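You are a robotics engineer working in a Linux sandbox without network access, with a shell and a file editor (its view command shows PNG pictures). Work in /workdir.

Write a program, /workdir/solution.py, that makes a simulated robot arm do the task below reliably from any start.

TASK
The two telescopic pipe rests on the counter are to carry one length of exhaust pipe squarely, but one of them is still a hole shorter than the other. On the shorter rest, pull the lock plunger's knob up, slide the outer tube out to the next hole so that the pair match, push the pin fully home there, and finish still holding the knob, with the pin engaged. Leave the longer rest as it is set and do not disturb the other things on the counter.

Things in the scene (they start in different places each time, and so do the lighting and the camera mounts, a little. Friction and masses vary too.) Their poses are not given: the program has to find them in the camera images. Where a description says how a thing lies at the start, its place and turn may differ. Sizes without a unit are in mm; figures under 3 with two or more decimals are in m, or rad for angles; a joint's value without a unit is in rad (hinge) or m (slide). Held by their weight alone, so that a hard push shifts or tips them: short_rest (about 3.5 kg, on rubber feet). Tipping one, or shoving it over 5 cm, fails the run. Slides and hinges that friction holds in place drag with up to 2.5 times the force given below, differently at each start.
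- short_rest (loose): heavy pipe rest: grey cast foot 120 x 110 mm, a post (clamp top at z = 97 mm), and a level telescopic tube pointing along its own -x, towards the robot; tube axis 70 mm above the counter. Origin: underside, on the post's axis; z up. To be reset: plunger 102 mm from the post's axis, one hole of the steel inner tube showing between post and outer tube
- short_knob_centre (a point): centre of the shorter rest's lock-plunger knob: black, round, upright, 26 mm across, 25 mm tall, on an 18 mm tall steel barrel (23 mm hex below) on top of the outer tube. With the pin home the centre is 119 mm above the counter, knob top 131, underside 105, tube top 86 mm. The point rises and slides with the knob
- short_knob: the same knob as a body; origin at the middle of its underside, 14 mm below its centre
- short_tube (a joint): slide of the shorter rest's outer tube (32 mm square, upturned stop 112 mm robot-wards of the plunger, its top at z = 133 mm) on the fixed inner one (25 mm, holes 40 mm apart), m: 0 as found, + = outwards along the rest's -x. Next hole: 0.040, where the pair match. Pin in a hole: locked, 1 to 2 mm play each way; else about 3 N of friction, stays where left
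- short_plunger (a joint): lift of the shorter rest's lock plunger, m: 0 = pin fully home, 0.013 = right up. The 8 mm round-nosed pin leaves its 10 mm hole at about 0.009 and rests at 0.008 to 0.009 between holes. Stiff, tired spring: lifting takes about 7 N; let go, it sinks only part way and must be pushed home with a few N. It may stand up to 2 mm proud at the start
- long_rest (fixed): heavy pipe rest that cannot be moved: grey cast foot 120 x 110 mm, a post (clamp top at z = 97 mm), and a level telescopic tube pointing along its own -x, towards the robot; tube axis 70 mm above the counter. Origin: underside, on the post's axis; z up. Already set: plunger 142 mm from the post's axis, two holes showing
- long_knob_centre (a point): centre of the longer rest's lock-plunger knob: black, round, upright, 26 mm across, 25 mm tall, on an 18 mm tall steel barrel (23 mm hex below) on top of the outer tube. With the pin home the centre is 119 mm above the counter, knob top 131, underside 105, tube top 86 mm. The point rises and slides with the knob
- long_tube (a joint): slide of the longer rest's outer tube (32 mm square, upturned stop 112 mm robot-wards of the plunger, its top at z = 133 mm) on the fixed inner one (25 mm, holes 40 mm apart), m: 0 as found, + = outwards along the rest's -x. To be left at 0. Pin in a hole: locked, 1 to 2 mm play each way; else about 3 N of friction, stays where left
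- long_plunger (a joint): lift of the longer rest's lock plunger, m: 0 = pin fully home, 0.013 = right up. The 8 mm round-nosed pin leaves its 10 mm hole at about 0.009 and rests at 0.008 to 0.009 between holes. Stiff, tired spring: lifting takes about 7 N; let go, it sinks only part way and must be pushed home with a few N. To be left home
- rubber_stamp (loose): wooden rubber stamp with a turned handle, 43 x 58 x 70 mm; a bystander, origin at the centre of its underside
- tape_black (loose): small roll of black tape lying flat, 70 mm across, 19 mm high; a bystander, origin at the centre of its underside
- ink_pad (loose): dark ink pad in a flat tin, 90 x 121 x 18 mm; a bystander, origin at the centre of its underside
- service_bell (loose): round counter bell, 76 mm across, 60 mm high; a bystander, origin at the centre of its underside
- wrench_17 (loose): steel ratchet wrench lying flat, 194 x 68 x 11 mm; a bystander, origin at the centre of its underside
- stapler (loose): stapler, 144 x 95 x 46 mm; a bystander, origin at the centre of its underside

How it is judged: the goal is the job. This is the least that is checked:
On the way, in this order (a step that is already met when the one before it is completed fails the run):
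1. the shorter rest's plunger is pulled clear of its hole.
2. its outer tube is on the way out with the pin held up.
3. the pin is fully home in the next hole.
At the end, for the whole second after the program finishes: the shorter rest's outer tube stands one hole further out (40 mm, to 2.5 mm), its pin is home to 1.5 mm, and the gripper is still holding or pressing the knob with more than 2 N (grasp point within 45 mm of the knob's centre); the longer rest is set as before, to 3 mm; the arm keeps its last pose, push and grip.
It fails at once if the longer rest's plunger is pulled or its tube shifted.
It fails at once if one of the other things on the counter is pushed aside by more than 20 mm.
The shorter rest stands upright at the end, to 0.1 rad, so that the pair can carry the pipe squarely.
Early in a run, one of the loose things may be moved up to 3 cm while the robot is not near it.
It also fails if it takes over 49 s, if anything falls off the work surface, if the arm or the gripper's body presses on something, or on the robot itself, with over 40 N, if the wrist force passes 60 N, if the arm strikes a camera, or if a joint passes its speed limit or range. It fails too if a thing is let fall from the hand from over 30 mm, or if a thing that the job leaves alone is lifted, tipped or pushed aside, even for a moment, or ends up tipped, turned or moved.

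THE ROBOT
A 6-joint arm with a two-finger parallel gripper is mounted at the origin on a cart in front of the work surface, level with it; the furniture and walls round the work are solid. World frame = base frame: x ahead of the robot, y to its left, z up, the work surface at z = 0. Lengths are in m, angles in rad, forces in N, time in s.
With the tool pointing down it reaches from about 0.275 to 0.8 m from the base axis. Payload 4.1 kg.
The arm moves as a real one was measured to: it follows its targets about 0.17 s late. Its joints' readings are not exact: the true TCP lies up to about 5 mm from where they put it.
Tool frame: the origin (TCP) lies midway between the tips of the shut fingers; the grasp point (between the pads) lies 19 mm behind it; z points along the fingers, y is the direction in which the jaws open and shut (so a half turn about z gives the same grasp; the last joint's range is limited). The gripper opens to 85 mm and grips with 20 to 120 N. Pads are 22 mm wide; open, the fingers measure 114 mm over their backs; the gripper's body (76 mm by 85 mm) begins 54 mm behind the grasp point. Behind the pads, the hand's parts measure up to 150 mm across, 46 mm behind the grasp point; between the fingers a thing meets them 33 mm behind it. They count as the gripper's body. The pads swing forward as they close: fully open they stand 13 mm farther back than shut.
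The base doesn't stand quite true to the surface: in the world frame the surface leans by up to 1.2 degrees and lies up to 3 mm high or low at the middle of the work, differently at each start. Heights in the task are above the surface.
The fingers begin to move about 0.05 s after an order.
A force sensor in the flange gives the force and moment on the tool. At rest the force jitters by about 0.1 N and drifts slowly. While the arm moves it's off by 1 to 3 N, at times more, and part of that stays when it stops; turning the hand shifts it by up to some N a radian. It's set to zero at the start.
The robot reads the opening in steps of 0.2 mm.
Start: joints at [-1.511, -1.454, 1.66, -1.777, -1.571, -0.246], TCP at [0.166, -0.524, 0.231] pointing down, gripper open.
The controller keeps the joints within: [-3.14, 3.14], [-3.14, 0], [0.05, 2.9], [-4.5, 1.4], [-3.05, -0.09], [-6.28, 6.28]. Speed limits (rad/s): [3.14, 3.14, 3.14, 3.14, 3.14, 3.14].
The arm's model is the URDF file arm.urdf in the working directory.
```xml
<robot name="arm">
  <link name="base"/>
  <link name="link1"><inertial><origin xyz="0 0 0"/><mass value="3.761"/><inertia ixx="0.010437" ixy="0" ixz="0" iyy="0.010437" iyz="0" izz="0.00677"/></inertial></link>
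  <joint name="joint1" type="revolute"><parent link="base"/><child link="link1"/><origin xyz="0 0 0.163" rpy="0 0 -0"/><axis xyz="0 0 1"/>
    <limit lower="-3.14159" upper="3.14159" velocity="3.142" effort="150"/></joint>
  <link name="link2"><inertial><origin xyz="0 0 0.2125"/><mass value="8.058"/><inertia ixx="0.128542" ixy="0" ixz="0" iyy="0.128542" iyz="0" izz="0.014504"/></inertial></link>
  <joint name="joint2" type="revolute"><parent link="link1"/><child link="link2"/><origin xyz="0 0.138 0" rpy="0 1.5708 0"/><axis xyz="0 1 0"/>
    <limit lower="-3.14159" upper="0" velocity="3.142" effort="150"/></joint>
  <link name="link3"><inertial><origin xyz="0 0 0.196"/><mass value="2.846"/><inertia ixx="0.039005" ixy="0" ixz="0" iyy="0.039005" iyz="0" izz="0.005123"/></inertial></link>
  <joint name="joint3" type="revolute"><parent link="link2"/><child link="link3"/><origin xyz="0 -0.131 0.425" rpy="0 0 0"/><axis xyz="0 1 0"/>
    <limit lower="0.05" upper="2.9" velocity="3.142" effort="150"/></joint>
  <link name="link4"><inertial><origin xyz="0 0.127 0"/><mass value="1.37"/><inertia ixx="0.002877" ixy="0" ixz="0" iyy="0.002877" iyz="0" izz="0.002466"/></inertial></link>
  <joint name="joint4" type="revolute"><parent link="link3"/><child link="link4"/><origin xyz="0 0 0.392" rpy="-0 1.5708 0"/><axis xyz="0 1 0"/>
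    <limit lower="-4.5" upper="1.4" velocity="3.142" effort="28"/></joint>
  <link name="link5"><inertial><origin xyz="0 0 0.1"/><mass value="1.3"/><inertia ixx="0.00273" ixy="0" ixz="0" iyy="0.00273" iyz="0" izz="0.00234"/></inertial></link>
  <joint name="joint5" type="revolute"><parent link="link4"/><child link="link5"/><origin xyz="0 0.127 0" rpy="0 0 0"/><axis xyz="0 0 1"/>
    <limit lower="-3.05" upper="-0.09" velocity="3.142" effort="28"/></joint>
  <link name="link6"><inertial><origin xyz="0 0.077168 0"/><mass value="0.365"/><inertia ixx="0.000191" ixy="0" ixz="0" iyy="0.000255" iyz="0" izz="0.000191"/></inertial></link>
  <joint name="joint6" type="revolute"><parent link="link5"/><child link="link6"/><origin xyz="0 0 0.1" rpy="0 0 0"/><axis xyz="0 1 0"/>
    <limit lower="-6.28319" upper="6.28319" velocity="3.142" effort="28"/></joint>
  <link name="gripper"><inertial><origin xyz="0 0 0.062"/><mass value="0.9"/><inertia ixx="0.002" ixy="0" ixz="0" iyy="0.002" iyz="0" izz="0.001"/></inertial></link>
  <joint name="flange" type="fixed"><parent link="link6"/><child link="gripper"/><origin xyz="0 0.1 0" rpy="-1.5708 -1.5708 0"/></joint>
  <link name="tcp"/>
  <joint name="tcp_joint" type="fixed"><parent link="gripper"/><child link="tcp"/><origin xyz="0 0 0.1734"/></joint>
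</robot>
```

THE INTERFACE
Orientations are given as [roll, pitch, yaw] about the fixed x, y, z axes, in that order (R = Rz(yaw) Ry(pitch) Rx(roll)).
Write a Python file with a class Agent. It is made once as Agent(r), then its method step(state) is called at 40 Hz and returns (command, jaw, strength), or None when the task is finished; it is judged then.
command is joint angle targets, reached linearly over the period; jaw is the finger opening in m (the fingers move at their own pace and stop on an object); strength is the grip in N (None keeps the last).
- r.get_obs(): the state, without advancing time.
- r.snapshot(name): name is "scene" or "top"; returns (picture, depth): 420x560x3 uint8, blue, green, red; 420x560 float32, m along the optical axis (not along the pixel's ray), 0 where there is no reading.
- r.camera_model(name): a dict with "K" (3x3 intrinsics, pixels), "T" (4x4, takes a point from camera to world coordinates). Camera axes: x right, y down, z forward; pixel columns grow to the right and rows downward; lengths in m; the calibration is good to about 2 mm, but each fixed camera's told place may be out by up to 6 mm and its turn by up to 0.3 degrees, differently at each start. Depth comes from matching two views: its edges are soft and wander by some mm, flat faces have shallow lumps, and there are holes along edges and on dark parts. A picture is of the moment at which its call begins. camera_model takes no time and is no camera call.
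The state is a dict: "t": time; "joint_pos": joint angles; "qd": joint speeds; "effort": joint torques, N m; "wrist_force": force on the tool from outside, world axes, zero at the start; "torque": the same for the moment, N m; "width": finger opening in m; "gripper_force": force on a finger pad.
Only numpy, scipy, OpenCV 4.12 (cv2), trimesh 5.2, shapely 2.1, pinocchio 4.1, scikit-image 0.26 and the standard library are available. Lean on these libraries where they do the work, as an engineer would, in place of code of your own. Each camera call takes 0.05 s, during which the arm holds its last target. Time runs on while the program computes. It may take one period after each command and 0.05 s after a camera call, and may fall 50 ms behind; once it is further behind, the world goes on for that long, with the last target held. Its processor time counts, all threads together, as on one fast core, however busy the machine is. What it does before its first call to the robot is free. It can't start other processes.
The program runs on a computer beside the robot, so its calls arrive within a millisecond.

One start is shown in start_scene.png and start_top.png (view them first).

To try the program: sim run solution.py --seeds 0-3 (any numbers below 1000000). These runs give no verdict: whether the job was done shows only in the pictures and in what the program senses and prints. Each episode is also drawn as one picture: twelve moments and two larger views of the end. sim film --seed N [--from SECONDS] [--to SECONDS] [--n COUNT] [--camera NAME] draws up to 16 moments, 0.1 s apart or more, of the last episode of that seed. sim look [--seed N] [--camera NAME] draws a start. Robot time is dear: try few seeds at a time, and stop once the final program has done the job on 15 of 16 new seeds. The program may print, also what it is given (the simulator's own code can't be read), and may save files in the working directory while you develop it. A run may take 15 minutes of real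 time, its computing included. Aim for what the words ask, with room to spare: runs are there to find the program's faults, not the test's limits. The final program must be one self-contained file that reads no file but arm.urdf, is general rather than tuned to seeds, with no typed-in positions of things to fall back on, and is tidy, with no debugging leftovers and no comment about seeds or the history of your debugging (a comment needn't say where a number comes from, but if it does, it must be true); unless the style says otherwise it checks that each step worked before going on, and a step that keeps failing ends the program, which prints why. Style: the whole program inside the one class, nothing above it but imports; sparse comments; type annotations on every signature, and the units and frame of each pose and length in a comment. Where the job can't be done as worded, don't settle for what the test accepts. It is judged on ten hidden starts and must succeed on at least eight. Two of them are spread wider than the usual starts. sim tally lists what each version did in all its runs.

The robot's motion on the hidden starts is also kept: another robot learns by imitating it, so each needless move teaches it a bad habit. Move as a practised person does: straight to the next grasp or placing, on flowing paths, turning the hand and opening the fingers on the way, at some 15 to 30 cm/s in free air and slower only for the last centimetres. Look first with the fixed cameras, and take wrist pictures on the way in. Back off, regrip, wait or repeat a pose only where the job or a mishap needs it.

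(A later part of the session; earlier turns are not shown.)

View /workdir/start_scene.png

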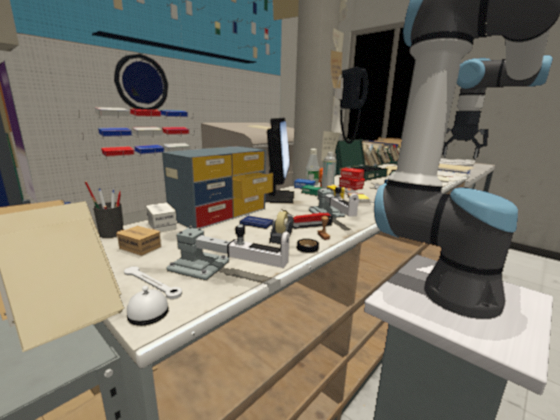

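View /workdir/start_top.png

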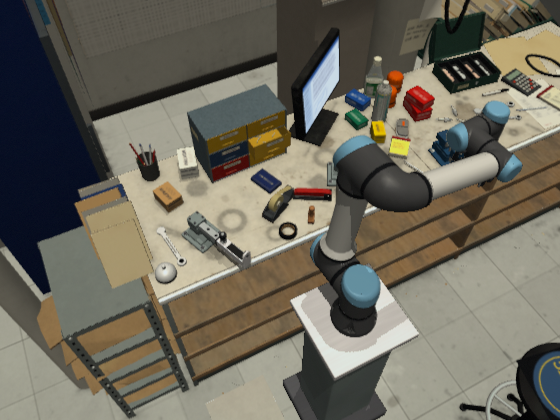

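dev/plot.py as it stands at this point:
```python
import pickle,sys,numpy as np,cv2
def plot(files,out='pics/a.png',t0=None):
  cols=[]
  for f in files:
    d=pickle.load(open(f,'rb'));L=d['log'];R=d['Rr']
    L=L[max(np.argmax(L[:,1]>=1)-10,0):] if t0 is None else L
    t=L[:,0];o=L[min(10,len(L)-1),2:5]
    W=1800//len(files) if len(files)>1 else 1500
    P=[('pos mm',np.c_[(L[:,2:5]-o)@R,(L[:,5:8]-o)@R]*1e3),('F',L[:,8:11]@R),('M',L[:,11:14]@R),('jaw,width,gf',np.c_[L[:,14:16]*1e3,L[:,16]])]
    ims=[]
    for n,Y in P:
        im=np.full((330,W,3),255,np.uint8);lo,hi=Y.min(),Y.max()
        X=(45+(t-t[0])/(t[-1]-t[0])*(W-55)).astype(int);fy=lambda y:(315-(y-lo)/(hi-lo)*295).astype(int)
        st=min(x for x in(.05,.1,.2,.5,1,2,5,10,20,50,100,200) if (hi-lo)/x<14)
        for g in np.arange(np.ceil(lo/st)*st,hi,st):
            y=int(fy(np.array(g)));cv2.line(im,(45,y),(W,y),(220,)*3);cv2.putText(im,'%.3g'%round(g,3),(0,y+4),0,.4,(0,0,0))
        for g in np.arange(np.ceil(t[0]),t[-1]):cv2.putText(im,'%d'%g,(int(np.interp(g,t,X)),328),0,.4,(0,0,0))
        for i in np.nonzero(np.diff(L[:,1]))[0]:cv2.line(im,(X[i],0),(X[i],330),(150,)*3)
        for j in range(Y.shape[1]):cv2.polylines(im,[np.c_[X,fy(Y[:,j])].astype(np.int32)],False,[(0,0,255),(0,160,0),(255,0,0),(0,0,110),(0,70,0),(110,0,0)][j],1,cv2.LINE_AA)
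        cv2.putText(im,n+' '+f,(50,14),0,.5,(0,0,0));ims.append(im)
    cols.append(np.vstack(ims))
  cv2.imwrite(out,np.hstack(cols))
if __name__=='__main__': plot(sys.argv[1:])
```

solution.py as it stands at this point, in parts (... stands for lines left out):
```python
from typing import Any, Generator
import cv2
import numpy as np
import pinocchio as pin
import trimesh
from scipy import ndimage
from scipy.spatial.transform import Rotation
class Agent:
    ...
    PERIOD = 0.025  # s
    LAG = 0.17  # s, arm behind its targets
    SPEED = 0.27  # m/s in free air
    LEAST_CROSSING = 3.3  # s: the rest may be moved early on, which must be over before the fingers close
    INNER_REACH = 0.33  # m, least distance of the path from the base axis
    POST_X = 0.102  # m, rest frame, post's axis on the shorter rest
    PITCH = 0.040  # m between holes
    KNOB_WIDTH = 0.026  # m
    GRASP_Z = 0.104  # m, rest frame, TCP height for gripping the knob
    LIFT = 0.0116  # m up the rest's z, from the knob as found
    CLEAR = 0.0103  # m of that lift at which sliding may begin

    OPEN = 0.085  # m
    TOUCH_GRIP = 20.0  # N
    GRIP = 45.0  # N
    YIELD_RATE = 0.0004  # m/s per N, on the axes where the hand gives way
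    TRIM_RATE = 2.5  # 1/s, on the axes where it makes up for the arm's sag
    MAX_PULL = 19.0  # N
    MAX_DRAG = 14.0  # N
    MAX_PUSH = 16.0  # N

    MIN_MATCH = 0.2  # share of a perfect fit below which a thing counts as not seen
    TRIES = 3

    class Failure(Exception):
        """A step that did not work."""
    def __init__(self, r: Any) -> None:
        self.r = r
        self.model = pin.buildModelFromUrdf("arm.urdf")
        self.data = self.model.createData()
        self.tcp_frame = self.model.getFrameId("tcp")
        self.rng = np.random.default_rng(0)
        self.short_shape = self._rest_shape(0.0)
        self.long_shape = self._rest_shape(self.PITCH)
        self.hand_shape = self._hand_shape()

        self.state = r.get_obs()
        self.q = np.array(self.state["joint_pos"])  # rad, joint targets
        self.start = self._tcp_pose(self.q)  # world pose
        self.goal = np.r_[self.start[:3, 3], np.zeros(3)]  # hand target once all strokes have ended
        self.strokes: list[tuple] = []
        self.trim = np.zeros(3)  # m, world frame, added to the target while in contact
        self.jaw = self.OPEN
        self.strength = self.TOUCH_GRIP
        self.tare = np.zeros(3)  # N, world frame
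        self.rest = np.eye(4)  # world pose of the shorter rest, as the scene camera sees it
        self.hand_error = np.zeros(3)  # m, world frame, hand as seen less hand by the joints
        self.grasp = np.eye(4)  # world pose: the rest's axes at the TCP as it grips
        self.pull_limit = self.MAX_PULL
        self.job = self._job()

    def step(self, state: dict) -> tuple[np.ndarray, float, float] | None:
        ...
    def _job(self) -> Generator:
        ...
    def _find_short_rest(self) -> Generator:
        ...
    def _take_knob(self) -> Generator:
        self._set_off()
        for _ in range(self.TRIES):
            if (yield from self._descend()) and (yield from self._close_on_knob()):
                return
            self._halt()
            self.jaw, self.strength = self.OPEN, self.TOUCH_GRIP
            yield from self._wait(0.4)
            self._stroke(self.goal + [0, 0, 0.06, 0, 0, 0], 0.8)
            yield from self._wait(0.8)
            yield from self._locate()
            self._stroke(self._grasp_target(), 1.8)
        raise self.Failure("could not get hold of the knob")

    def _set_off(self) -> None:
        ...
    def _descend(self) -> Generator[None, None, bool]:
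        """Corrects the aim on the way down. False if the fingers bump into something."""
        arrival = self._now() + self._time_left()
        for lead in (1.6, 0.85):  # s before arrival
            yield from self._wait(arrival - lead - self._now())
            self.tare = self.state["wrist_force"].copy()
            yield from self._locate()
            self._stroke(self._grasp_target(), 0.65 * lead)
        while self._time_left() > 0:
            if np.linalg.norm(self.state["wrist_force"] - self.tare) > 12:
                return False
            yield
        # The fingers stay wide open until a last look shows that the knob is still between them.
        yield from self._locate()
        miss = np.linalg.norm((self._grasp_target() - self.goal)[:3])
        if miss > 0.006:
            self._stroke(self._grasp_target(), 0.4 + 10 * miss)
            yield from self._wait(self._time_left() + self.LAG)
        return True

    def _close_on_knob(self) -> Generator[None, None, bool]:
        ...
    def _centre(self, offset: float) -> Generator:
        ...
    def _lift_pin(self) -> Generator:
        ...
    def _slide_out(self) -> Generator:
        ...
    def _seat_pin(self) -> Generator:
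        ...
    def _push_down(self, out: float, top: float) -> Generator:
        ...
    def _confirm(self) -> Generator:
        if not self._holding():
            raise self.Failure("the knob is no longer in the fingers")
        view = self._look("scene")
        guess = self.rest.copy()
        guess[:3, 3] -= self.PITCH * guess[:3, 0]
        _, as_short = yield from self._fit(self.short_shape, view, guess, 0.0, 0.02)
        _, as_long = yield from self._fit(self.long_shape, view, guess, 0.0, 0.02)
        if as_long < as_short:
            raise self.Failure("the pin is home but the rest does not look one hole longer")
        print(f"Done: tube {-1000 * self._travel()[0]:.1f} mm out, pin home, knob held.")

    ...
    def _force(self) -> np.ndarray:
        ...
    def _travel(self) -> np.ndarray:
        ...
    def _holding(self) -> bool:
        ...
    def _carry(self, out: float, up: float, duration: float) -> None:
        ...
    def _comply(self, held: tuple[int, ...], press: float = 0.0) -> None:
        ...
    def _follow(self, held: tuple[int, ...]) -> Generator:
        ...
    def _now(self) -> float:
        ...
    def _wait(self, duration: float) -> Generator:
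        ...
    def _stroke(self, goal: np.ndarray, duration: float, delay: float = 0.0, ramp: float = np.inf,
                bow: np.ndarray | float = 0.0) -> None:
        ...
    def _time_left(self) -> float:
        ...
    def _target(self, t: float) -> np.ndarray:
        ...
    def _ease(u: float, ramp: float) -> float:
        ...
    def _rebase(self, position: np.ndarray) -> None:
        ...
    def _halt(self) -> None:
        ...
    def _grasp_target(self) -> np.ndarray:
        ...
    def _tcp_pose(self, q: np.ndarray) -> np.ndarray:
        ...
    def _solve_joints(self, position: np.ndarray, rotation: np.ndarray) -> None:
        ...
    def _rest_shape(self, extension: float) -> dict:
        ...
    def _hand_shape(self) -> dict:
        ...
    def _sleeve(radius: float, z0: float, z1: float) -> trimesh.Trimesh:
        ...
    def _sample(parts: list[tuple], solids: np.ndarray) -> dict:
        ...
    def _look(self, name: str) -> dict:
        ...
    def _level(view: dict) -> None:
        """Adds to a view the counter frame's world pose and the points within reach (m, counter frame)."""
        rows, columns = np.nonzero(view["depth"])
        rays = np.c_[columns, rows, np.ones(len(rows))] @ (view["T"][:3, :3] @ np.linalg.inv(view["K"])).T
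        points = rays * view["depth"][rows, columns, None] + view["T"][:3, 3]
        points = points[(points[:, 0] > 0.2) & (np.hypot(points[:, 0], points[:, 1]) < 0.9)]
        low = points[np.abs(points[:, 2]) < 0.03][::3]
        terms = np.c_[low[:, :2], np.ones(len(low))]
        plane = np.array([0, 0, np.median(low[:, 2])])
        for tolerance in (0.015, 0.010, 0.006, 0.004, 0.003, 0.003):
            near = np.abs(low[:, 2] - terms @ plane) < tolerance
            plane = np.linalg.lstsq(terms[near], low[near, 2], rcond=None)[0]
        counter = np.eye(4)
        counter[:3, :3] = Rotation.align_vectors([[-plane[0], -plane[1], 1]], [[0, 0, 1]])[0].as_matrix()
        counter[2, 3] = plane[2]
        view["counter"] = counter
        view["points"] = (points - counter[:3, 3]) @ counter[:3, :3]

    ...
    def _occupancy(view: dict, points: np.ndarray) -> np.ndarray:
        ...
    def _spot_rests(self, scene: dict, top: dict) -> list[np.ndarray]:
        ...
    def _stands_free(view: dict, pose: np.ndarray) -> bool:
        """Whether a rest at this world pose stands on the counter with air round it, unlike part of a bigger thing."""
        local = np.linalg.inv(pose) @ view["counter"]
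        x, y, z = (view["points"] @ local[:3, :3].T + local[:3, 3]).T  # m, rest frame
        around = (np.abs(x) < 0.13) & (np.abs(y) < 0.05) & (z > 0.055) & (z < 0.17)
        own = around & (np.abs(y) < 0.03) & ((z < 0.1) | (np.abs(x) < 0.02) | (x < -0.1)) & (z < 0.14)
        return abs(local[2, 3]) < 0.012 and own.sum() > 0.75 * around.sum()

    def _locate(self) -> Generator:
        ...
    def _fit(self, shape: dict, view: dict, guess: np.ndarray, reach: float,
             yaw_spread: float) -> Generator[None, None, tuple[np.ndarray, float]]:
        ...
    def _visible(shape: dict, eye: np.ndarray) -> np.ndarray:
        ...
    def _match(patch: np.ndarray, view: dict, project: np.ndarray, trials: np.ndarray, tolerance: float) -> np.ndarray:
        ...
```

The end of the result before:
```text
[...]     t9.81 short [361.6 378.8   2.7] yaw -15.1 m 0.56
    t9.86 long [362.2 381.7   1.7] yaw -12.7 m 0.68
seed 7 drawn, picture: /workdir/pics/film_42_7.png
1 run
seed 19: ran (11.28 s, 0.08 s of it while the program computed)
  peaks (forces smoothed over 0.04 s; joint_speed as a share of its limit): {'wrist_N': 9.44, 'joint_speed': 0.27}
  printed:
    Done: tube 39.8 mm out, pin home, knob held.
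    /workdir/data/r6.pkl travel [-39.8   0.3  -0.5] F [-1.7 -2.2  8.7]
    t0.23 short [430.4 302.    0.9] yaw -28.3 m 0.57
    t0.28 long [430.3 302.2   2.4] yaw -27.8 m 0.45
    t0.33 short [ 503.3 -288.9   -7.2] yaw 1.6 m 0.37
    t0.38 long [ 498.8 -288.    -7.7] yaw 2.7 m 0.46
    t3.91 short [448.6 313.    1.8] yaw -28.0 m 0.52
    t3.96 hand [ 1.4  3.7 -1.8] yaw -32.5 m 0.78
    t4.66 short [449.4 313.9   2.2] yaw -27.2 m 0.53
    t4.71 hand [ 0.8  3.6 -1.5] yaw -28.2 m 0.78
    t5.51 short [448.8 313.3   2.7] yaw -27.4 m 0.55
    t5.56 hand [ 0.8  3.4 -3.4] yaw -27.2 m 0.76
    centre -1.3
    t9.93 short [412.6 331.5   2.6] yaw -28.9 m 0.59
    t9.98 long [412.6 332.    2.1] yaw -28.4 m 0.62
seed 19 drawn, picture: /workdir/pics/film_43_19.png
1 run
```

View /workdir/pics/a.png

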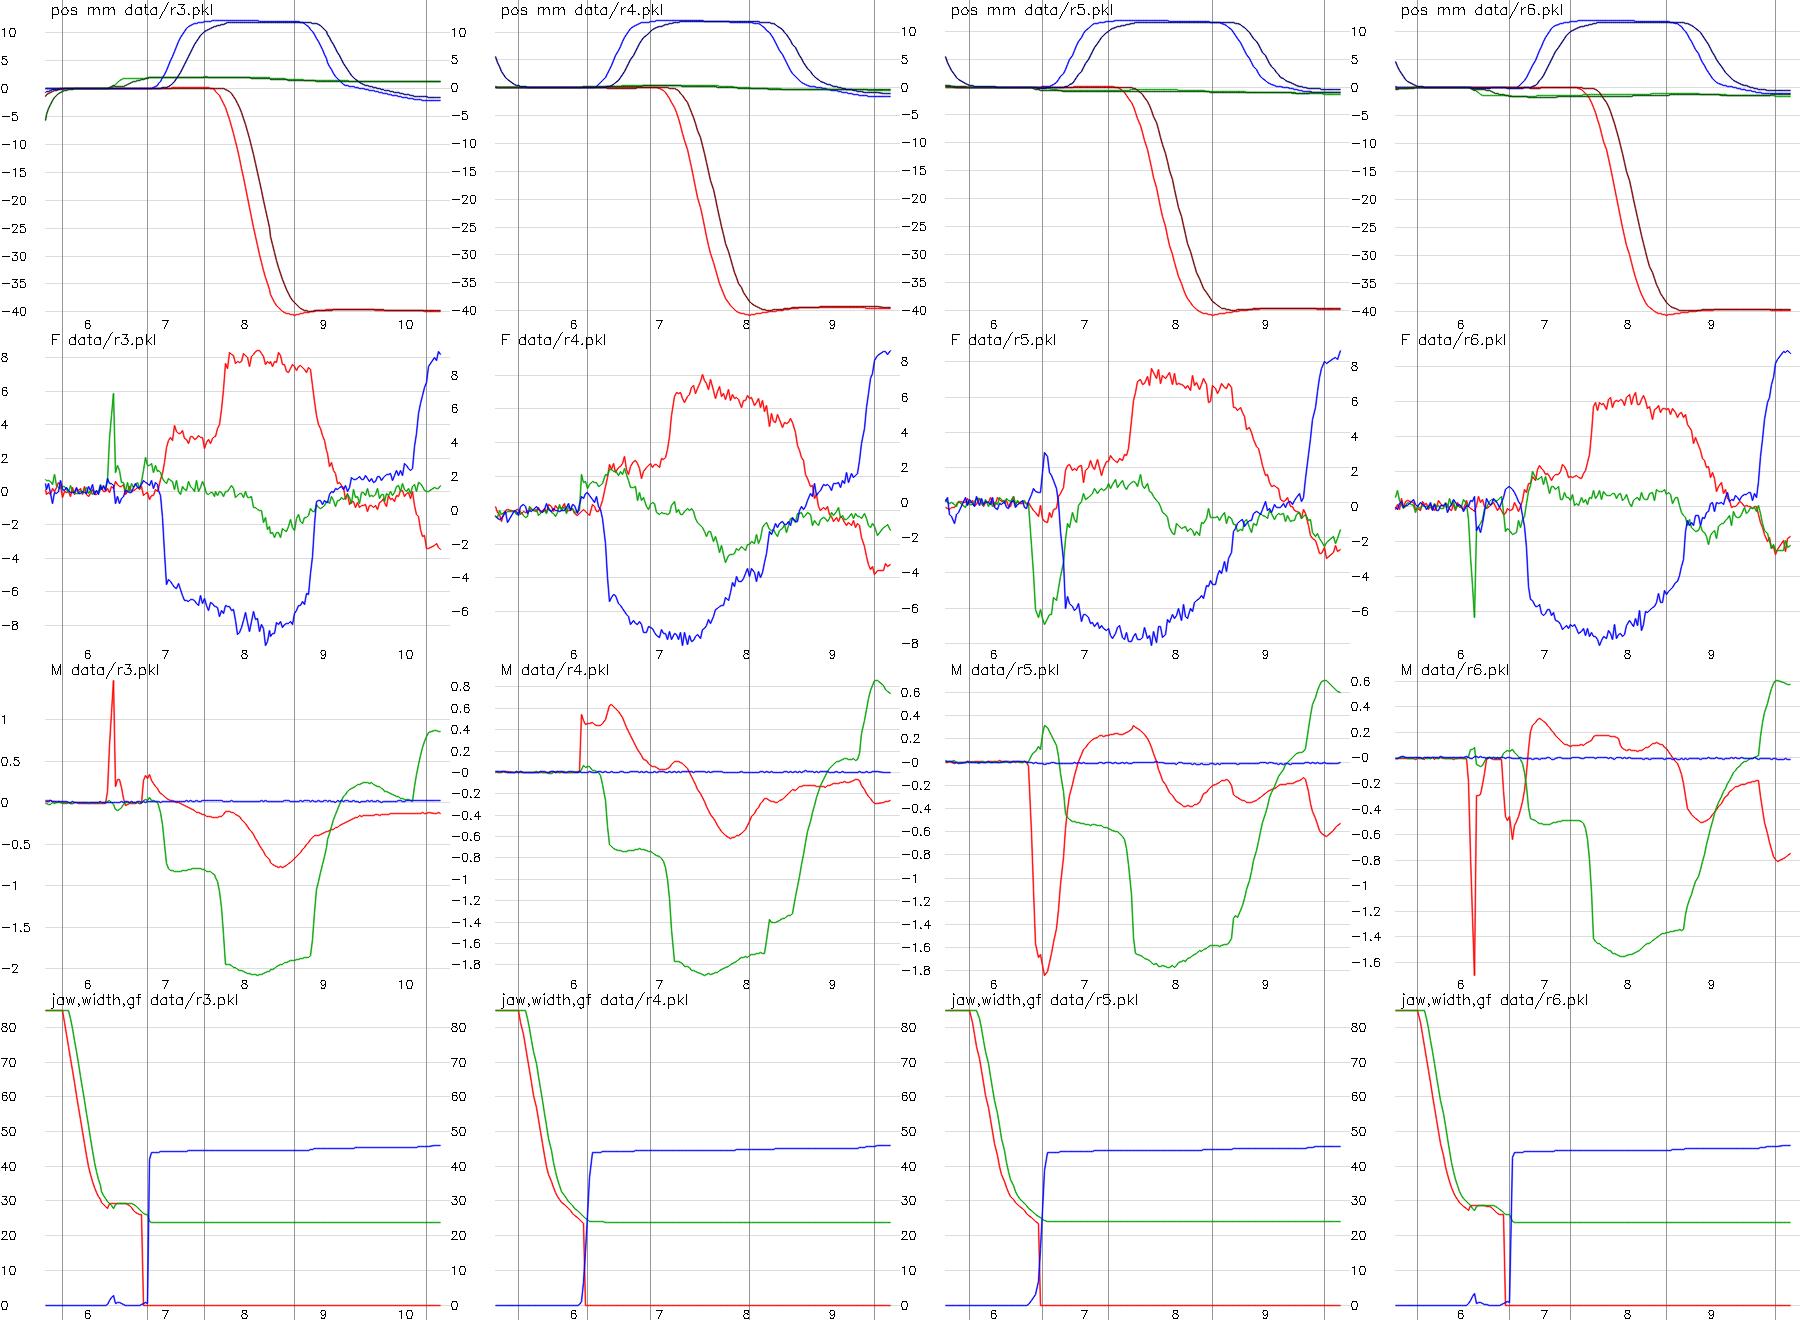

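```bash
cd /workdir; python3 - <<'E'
s=open('solution.py').read()
def rep(a,b):
    global s
    assert s.count(a)==1,a
    s=s.replace(a,b)
rep("""        miss = np.linalg.norm((self._grasp_target() - self.goal)[:3])
        if miss > 0.006:
            self._stroke(self._grasp_target(), 0.4 + 10 * miss)
""","""        miss = (self._grasp_target() - self.goal)[:3]  # m, world frame
        if np.linalg.norm(miss[:2]) > 0.0055 or abs(miss[2]) > 0.009:
            self._stroke(self._grasp_target(), 0.4 + 10 * np.linalg.norm(miss))
""")
rep("if as_long < as_short:","if as_short > as_long + 0.03:")
open('solution.py','w').write(s)
E
(cat solution.py dev/wrap.py; cat <<'E'
    def _grasp_target(s):
        g=super()._grasp_target()
        if s.ph==0: g[:3]-=.03*s.rest[:3,0]
        return g
    def _slide_out(s):
        s.PITCH=.0455; s.ph+=1
        yield from Base._slide_out(s)
E
) > dev/fault.py; sim run dev/fault.py --seeds 7 | grep -v '^    t'; python3 dev/plot.py data/r7.pkl
```

View /workdir/pics/a.png

```text
seed 7: ran (21.81 s, 0.08 s of it while the program computed)
  peaks (forces smoothed over 0.04 s; joint_speed as a share of its limit): {'wrist_N': 29.1, 'joint_speed': 0.27}
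  printed:
    Done: tube 41.7 mm out, pin home, knob held.
    /workdir/data/r7.pkl travel [-41.7  -0.4  -0.6] F [ 0.7 -1.2  7.8]
seed 7 drawn, picture: /workdir/pics/film_44_7.png
1 run
```

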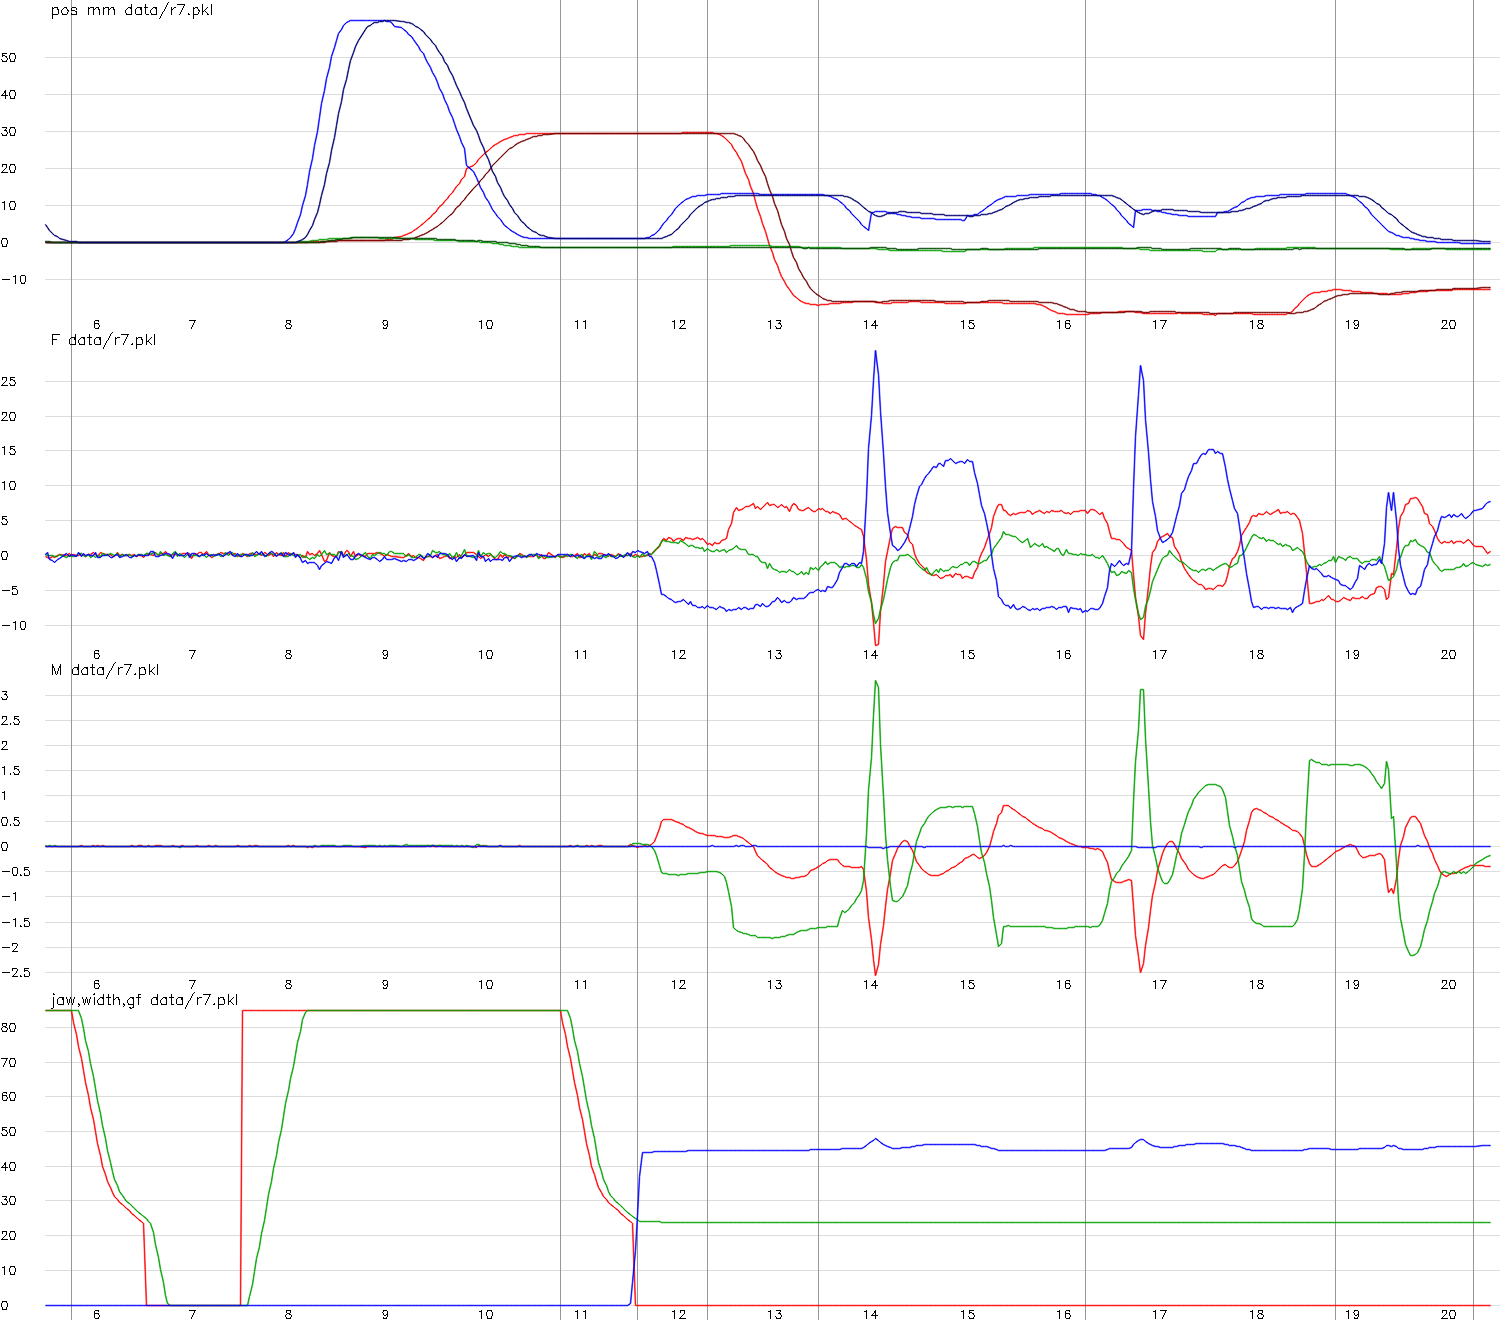

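```bash
cd /workdir; python3 - <<'E'
s=open('solution.py').read()
def rep(a,b):
    global s
    assert s.count(a)==1,a
    s=s.replace(a,b)
rep('''        print(f"Done: tube {-1000 * self._travel()[0]:.1f} mm out, pin home, knob held.")''',
'''        back, _, up = 1000 * self._travel()  # mm, rest axes
        print(f"Done: tube {-back:.1f} mm out, knob {-up:.1f} mm lower than found, held and pressed "
              f"with {self._force()[2]:.0f} N.")''')
rep("MAX_PULL = 19.0  # N","MAX_PULL = 19.0  # N, lifting the knob")
rep("MAX_DRAG = 14.0  # N","MAX_DRAG = 14.0  # N, sliding the tube")
rep("MAX_PUSH = 16.0  # N","MAX_PUSH = 16.0  # N, seating the pin")
rep("""        self.pull_limit = self.MAX_PULL
""","""        self.pull_limit = self.MAX_PULL  # N
""")
rep("        self.jaw = self.OPEN\n        self.strength = self.TOUCH_GRIP\n","        self.jaw = self.OPEN  # m\n        self.strength = self.TOUCH_GRIP  # N\n")
rep("""Whether a rest at this world pose stands on the counter with air round it, unlike part of a bigger thing.""","""Whether a rest at this world pose stands on the counter with air round it.""")
rep("self.goal + [0, 0, 0.06, 0, 0, 0], 0.8)","self.goal + [0, 0, 0.06, 0, 0, 0], 0.8)  # m, straight up")
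rep("""        low = points[np.abs(points[:, 2]) < 0.03][::3]""","""        low = points[np.abs(points[:, 2]) < 0.03][::3]  # m, world frame""")
open('solution.py','w').write(s)
E
awk 'length>120' solution.py; sed -n 78,260p solution.py; sim run solution.py --seeds 100-107 | grep -v -E 'drawn|printed'
```

```text
            return None
        except self.Failure as why:
            print(f"Stopped: {why}")
            return None
        target = self._target(self._now() + self.PERIOD)
        self._solve_joints(target[:3] + self.trim, pin.exp3(target[3:]) @ self.start[:3, :3])
        return self.q.copy(), self.jaw, self.strength

    # ---- The job: generators that yield once per control period ----

    def _job(self) -> Generator:
        yield from self._find_short_rest()
        yield from self._take_knob()
        yield from self._lift_pin()
        yield from self._slide_out()
        yield from self._seat_pin()
        yield from self._confirm()

    def _find_short_rest(self) -> Generator:
        for _ in range(self.TRIES):
            scene, top = self._look("scene"), self._look("top")
            for view in (scene, top):
                self._level(view)
            rests = []
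            for guess in self._spot_rests(scene, top):
                pose, as_short = yield from self._fit(self.short_shape, scene, guess, 0.036, 0.06)
                _, as_long = yield from self._fit(self.long_shape, scene, guess, 0.036, 0.06)
                if max(as_short, as_long) > self.MIN_MATCH and self._stands_free(scene, pose):
                    rests.append((as_short - as_long, as_short, pose))
                if len(rests) == 2:
                    break
            if rests:
                leads = [rest[0] for rest in rests]
                lead, match, self.rest = rests[int(np.argmax(leads))]
                # A half-hidden rest is the shorter one if the other is plainly the longer.
                if match > self.MIN_MATCH and lead > -0.05 and max(lead, lead - min(leads)) > 0.05:
                    return
            yield
        raise self.Failure("the shorter rest could not be made out")

    def _take_knob(self) -> Generator:
        self._set_off()
        for _ in range(self.TRIES):
            if (yield from self._descend()) and (yield from self._close_on_knob()):
                return
            self._halt()
            self.jaw, self.strength = self.OPEN, self.TOUCH_GRIP
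            yield from self._wait(0.4)
            self._stroke(self.goal + [0, 0, 0.06, 0, 0, 0], 0.8)  # m, straight up
            yield from self._wait(0.8)
            yield from self._locate()
            self._stroke(self._grasp_target(), 1.8)
        raise self.Failure("could not get hold of the knob")

    def _set_off(self) -> None:
        """Plans one sweep that crosses to the knob and curves down on to it."""
        target = self._grasp_target()
        above = np.r_[target[:2], self.goal[2], target[3:]]
        line = np.linspace(self.goal[:2], above[:2], 50)  # m, world xy
        radius = np.linalg.norm(line, axis=1)
        bow = line[radius.argmin()] * max(self.INNER_REACH / radius.min() - 1, 0.0)
        duration = max(np.linalg.norm(line[-1] - line[0]) / self.SPEED + 0.7, self.LEAST_CROSSING)
        self._stroke(above, duration, ramp=0.7, bow=np.r_[bow, np.zeros(4)])
        self._stroke(target, 1.8, delay=duration - 0.7)

    def _descend(self) -> Generator[None, None, bool]:
        """Corrects the aim on the way down. False if the fingers bump into something."""
        arrival = self._now() + self._time_left()
        for lead in (1.6, 0.85):  # s before arrival
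            yield from self._wait(arrival - lead - self._now())
            self.tare = self.state["wrist_force"].copy()
            yield from self._locate()
            self._stroke(self._grasp_target(), 0.65 * lead)
        while self._time_left() > 0:
            if np.linalg.norm(self.state["wrist_force"] - self.tare) > 12:
                return False
            yield
        # The fingers stay wide open until a last look shows that the knob is still between them.
        yield from self._locate()
        miss = (self._grasp_target() - self.goal)[:3]  # m, world frame
        if np.linalg.norm(miss[:2]) > 0.0055 or abs(miss[2]) > 0.009:
            self._stroke(self._grasp_target(), 0.4 + 10 * np.linalg.norm(miss))
            yield from self._wait(self._time_left() + self.LAG)
        return True

    def _close_on_knob(self) -> Generator[None, None, bool]:
        """Closes across the tube, centring the hand on the first pad's touch."""
        self.grasp[:3, :3] = self.rest[:3, :3]
        free_forces = []
        while self.jaw > self.KNOB_WIDTH - 0.002:
            gap = self.state["width"] - self.KNOB_WIDTH  # m, both sides together
            if len(free_forces) < 8:
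                free_forces.append(self.state["wrist_force"])
                self.tare = np.mean(free_forces[-5:], axis=0)
            elif abs(self._force()[1]) > 2.5 and gap > 0.001:
                if gap > 0.025:
                    return False
                yield from self._centre(np.sign(self._force()[1]) * gap / 2)
                break
            self.jaw -= np.clip(7 * (self.jaw - self.KNOB_WIDTH), 0.025, 0.14) * self.PERIOD
            yield
        self.jaw, self.strength = 0.0, self.GRIP
        deadline = self._now() + 1.0
        while self.state["gripper_force"] < 0.8 * self.GRIP and self._now() < deadline:
            self._comply(held=())
            yield
        self.grasp[:3, 3] = self._tcp_pose(self.state["joint_pos"])[:3, 3]
        self.trim += self.goal[:3] - self.grasp[:3, 3]
        self._rebase(self.grasp[:3, 3])
        return self._holding()

    def _centre(self, offset: float) -> Generator:
        """Moves the hand by offset (m, along the rest's y) while the fingers finish closing."""
        width, begun = self.state["width"], self._now()
        duration = 0.2 + 25 * abs(offset)
        self._stroke(self.goal + np.r_[offset * self.grasp[:3, 1], np.zeros(3)], duration)
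        while (share := (self._now() - begun - self.LAG) / duration) < 1:
            self.jaw = width - 2 * abs(offset) * self._ease(share, 0.5)
            self._comply(held=())
            yield

    def _lift_pin(self) -> Generator:
        self._carry(0.0, self.LIFT, 0.65)
        deadline = self._now() + 3.0
        while self._travel()[2] < self.CLEAR:
            if self._now() > deadline or not self._holding():
                raise self.Failure("the plunger would not lift clear of its hole")
            if 0.005 < self._travel()[2] < 0.009:
                self.pull_limit = min(5 - self._force()[2], self.MAX_PULL)
            self._comply(held=(0, 2))
            yield

    def _slide_out(self) -> Generator:
        for attempt in range(self.TRIES):
            self._carry(self.PITCH, self.LIFT + 0.0015 * attempt, 1.1 + 0.5 * attempt)
            deadline = self._now() + 4.0
            while abs(self._force()[0]) < self.MAX_DRAG and self._now() < deadline:
                if not self._holding():
                    raise self.Failure("the knob slipped out of the fingers")
                if self._time_left() <= 0 and abs(self._travel()[0] + self.PITCH) < 0.0015:
                    return
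                self._comply(held=(0, 2))
                yield
            self._halt()
            self._carry(-self._travel()[0], self.LIFT + 0.0015 * (attempt + 1), 0.4)
            yield from self._follow(held=(0, 2))
        raise self.Failure("the outer tube would not slide out")

    def _seat_pin(self) -> Generator:
        top = self._travel()[2]  # m, rest's z
        for shift in (0.0, 0.003, -0.003):  # m outwards, should the pin miss the hole
            if shift:
                self._carry(-self._travel()[0], top, 0.5)
                yield from self._follow(held=(0, 2))
                self._carry(self.PITCH + shift, top, 0.4)
                yield from self._follow(held=(0, 2))
            yield from self._push_down(self.PITCH + shift, top)
            if top - self._travel()[2] > self.CLEAR:
                return
            self._halt()
        raise self.Failure("the pin would not go home in the next hole")

    def _push_down(self, out: float, top: float) -> Generator:
        """Lowers the knob from top at out (m, as in _carry) and presses until it stands still."""
        self._carry(out, top - self.LIFT, 0.75)
        drag = 0.0
        while self._time_left() > 0:
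            if self._force()[2] > self.MAX_PUSH:
                self._halt()
                break
            if top - self._travel()[2] < 0.009:
                drag = self._force()[2]
            self._comply(held=(2,))
            yield
        press = float(np.clip(drag + 8, 8, self.MAX_PUSH))
        heights: list[float] = []  # m, rest's z
        for _ in range(round(3.0 / self.PERIOD)):
            heights = heights[-6:] + [self._travel()[2]]
            if len(heights) > 6 and np.ptp(heights) < 0.00015 and self._force()[2] > press - 3:
                return
            self._comply(held=(), press=press)
            yield
        raise self.Failure("the plunger never came to a firm stop")
seed 100: ran (11.18 s, 0.08 s of it while the program computed)
  peaks (forces smoothed over 0.04 s; joint_speed as a share of its limit): {'wrist_N': 10.23, 'joint_speed': 0.11}
    Done: tube 39.7 mm out, knob 0.6 mm lower than found, held and pressed with 9 N.
seed 101: ran (10.99 s, 0.09 s of it while the program computed)
  peaks (forces smoothed over 0.04 s; joint_speed as a share of its limit): {'wrist_N': 9.49, 'joint_speed': 0.23}
    Done: tube 39.9 mm out, knob 1.2 mm lower than found, held and pressed with 9 N.
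seed 102: ran (10.58 s, 0.08 s of it while the program computed)
  peaks (forces smoothed over 0.04 s; joint_speed as a share of its limit): {'wrist_N': 9.81, 'joint_speed': 0.12}
    Done: tube 39.8 mm out, knob 0.3 mm lower than found, held and pressed with 8 N.
seed 103: ran (10.88 s, 0.08 s of it while the program computed)
  peaks (forces smoothed over 0.04 s; joint_speed as a share of its limit): {'wrist_N': 9.82, 'joint_speed': 0.25}
    Done: tube 39.7 mm out, knob 1.4 mm lower than found, held and pressed with 9 N.
seed 104: ran (10.63 s, 0.06 s of it while the program computed)
  peaks (forces smoothed over 0.04 s; joint_speed as a share of its limit): {'wrist_N': 8.99, 'joint_speed': 0.12}
    Done: tube 39.8 mm out, knob 0.6 mm lower than found, held and pressed with 8 N.
seed 105: ran (10.96 s, 0.08 s of it while the program computed)
  peaks (forces smoothed over 0.04 s; joint_speed as a share of its limit): {'wrist_N': 8.74, 'joint_speed': 0.11}
    Done: tube 39.9 mm out, knob 1.3 mm lower than found, held and pressed with 8 N.
seed 106: ran (10.66 s, 0.08 s of it while the program computed)
  peaks (forces smoothed over 0.04 s; joint_speed as a share of its limit): {'wrist_N': 9.64, 'joint_speed': 0.24}
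    Done: tube 39.7 mm out, knob 0.2 mm lower than found, held and pressed with 8 N.
seed 107: ran (10.45 s, 0.07 s of it while the program computed)
  peaks (forces smoothed over 0.04 s; joint_speed as a share of its limit): {'wrist_N': 8.05, 'joint_speed': 0.26}
    Done: tube 40.0 mm out, knob 0.0 mm lower than found, held and pressed with 7 N.
8 run
```

```bash
cd /workdir; sim run solution.py --seeds 108-115 | grep -v -E 'drawn|printed'; sim tally | tail -4; python3 - <<'E'
import cv2,glob,numpy as np
t=[]
for s in range(100,116):
    a=cv2.imread(glob.glob(f'pics/film_*_{s}.png')[0])[675:,600:]
    c=cv2.resize(a[165:345,150:450],None,fx=1.7,fy=1.7,interpolation=cv2.INTER_CUBIC);cv2.putText(c,str(s),(5,20),0,.6,(0,255,255),2);t.append(c)
cv2.imwrite('pics/a.png',np.vstack([np.hstack(t[k:k+4]) for k in range(0,16,4)]))
E
```

View /workdir/pics/a.png

```text
seed 108: ran (10.61 s, 0.08 s of it while the program computed)
  peaks (forces smoothed over 0.04 s; joint_speed as a share of its limit): {'wrist_N': 9.42, 'joint_speed': 0.11}
    Done: tube 39.9 mm out, knob 1.2 mm lower than found, held and pressed with 8 N.
seed 109: ran (10.91 s, 0.08 s of it while the program computed)
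  peaks (forces smoothed over 0.04 s; joint_speed as a share of its limit): {'wrist_N': 9.43, 'joint_speed': 0.24}
    Done: tube 39.8 mm out, knob 1.1 mm lower than found, held and pressed with 9 N.
seed 110: ran (10.71 s, 0.08 s of it while the program computed)
  peaks (forces smoothed over 0.04 s; joint_speed as a share of its limit): {'wrist_N': 9.56, 'joint_speed': 0.42}
    Done: tube 39.8 mm out, knob 0.3 mm lower than found, held and pressed with 9 N.
seed 111: ran (11.37 s, 0.09 s of it while the program computed)
  peaks (forces smoothed over 0.04 s; joint_speed as a share of its limit): {'wrist_N': 10.48, 'joint_speed': 0.12}
    Done: tube 39.5 mm out, knob 0.6 mm lower than found, held and pressed with 8 N.
seed 112: ran (10.74 s, 0.07 s of it while the program computed)
  peaks (forces smoothed over 0.04 s; joint_speed as a share of its limit): {'wrist_N': 9.12, 'joint_speed': 0.12}
    Done: tube 39.9 mm out, knob 1.7 mm lower than found, held and pressed with 8 N.
seed 113: ran (10.59 s, 0.07 s of it while the program computed)
  peaks (forces smoothed over 0.04 s; joint_speed as a share of its limit): {'wrist_N': 10.02, 'joint_speed': 0.11}
    Done: tube 39.6 mm out, knob 0.5 mm lower than found, held and pressed with 8 N.
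seed 114: ran (10.76 s, 0.08 s of it while the program computed)
  peaks (forces smoothed over 0.04 s; joint_speed as a share of its limit): {'wrist_N': 9.91, 'joint_speed': 0.23}
    Done: tube 39.7 mm out, knob 0.3 mm lower than found, held and pressed with 8 N.
seed 115: ran (10.72 s, 0.07 s of it while the program computed)
  peaks (forces smoothed over 0.04 s; joint_speed as a share of its limit): {'wrist_N': 9.86, 'joint_speed': 0.24}
    Done: tube 39.8 mm out, knob 0.3 mm lower than found, held and pressed with 9 N.
8 run
version 8, dev/watch3.py: 10 runs, on seeds 10-19; peak wrist force 1 N, highest fall 0 mm, largest shift of a thing to be left alone 0 mm
version 9, dev/logged.py: 4 runs, on seeds 3,7,15,19; peak wrist force 12 N, highest fall 0 mm, largest shift of a thing to be left alone 0 mm
version 10, dev/fault.py: 1 runs, on seeds 7; peak wrist force 29 N, highest fall 0 mm, largest shift of a thing to be left alone 0 mm
version 11, solution.py as it stands: 16 runs, on seeds 100-115; peak wrist force 10 N, highest fall 0 mm, largest shift of a thing to be left alone 0 mm
```

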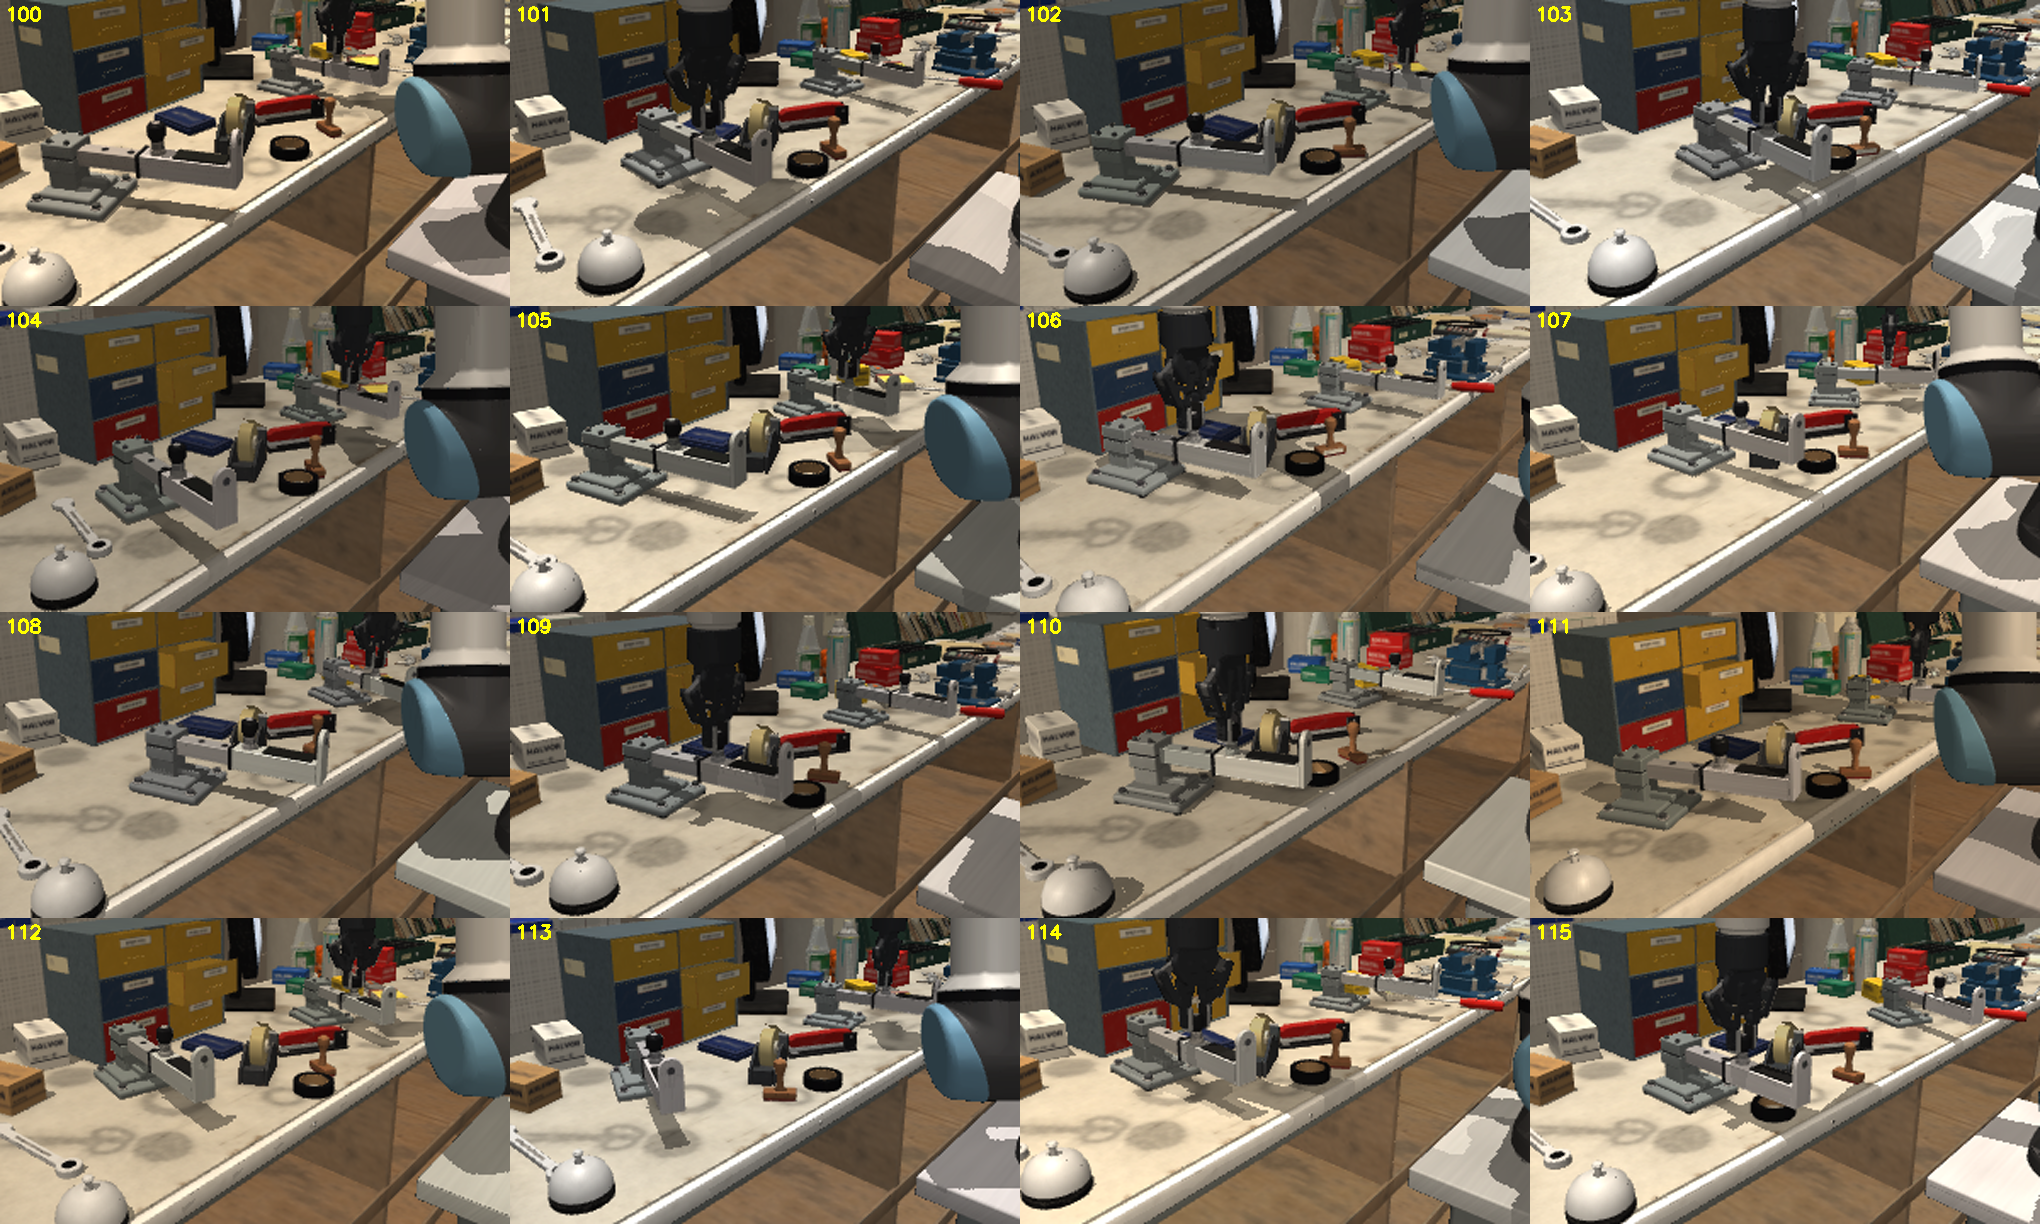

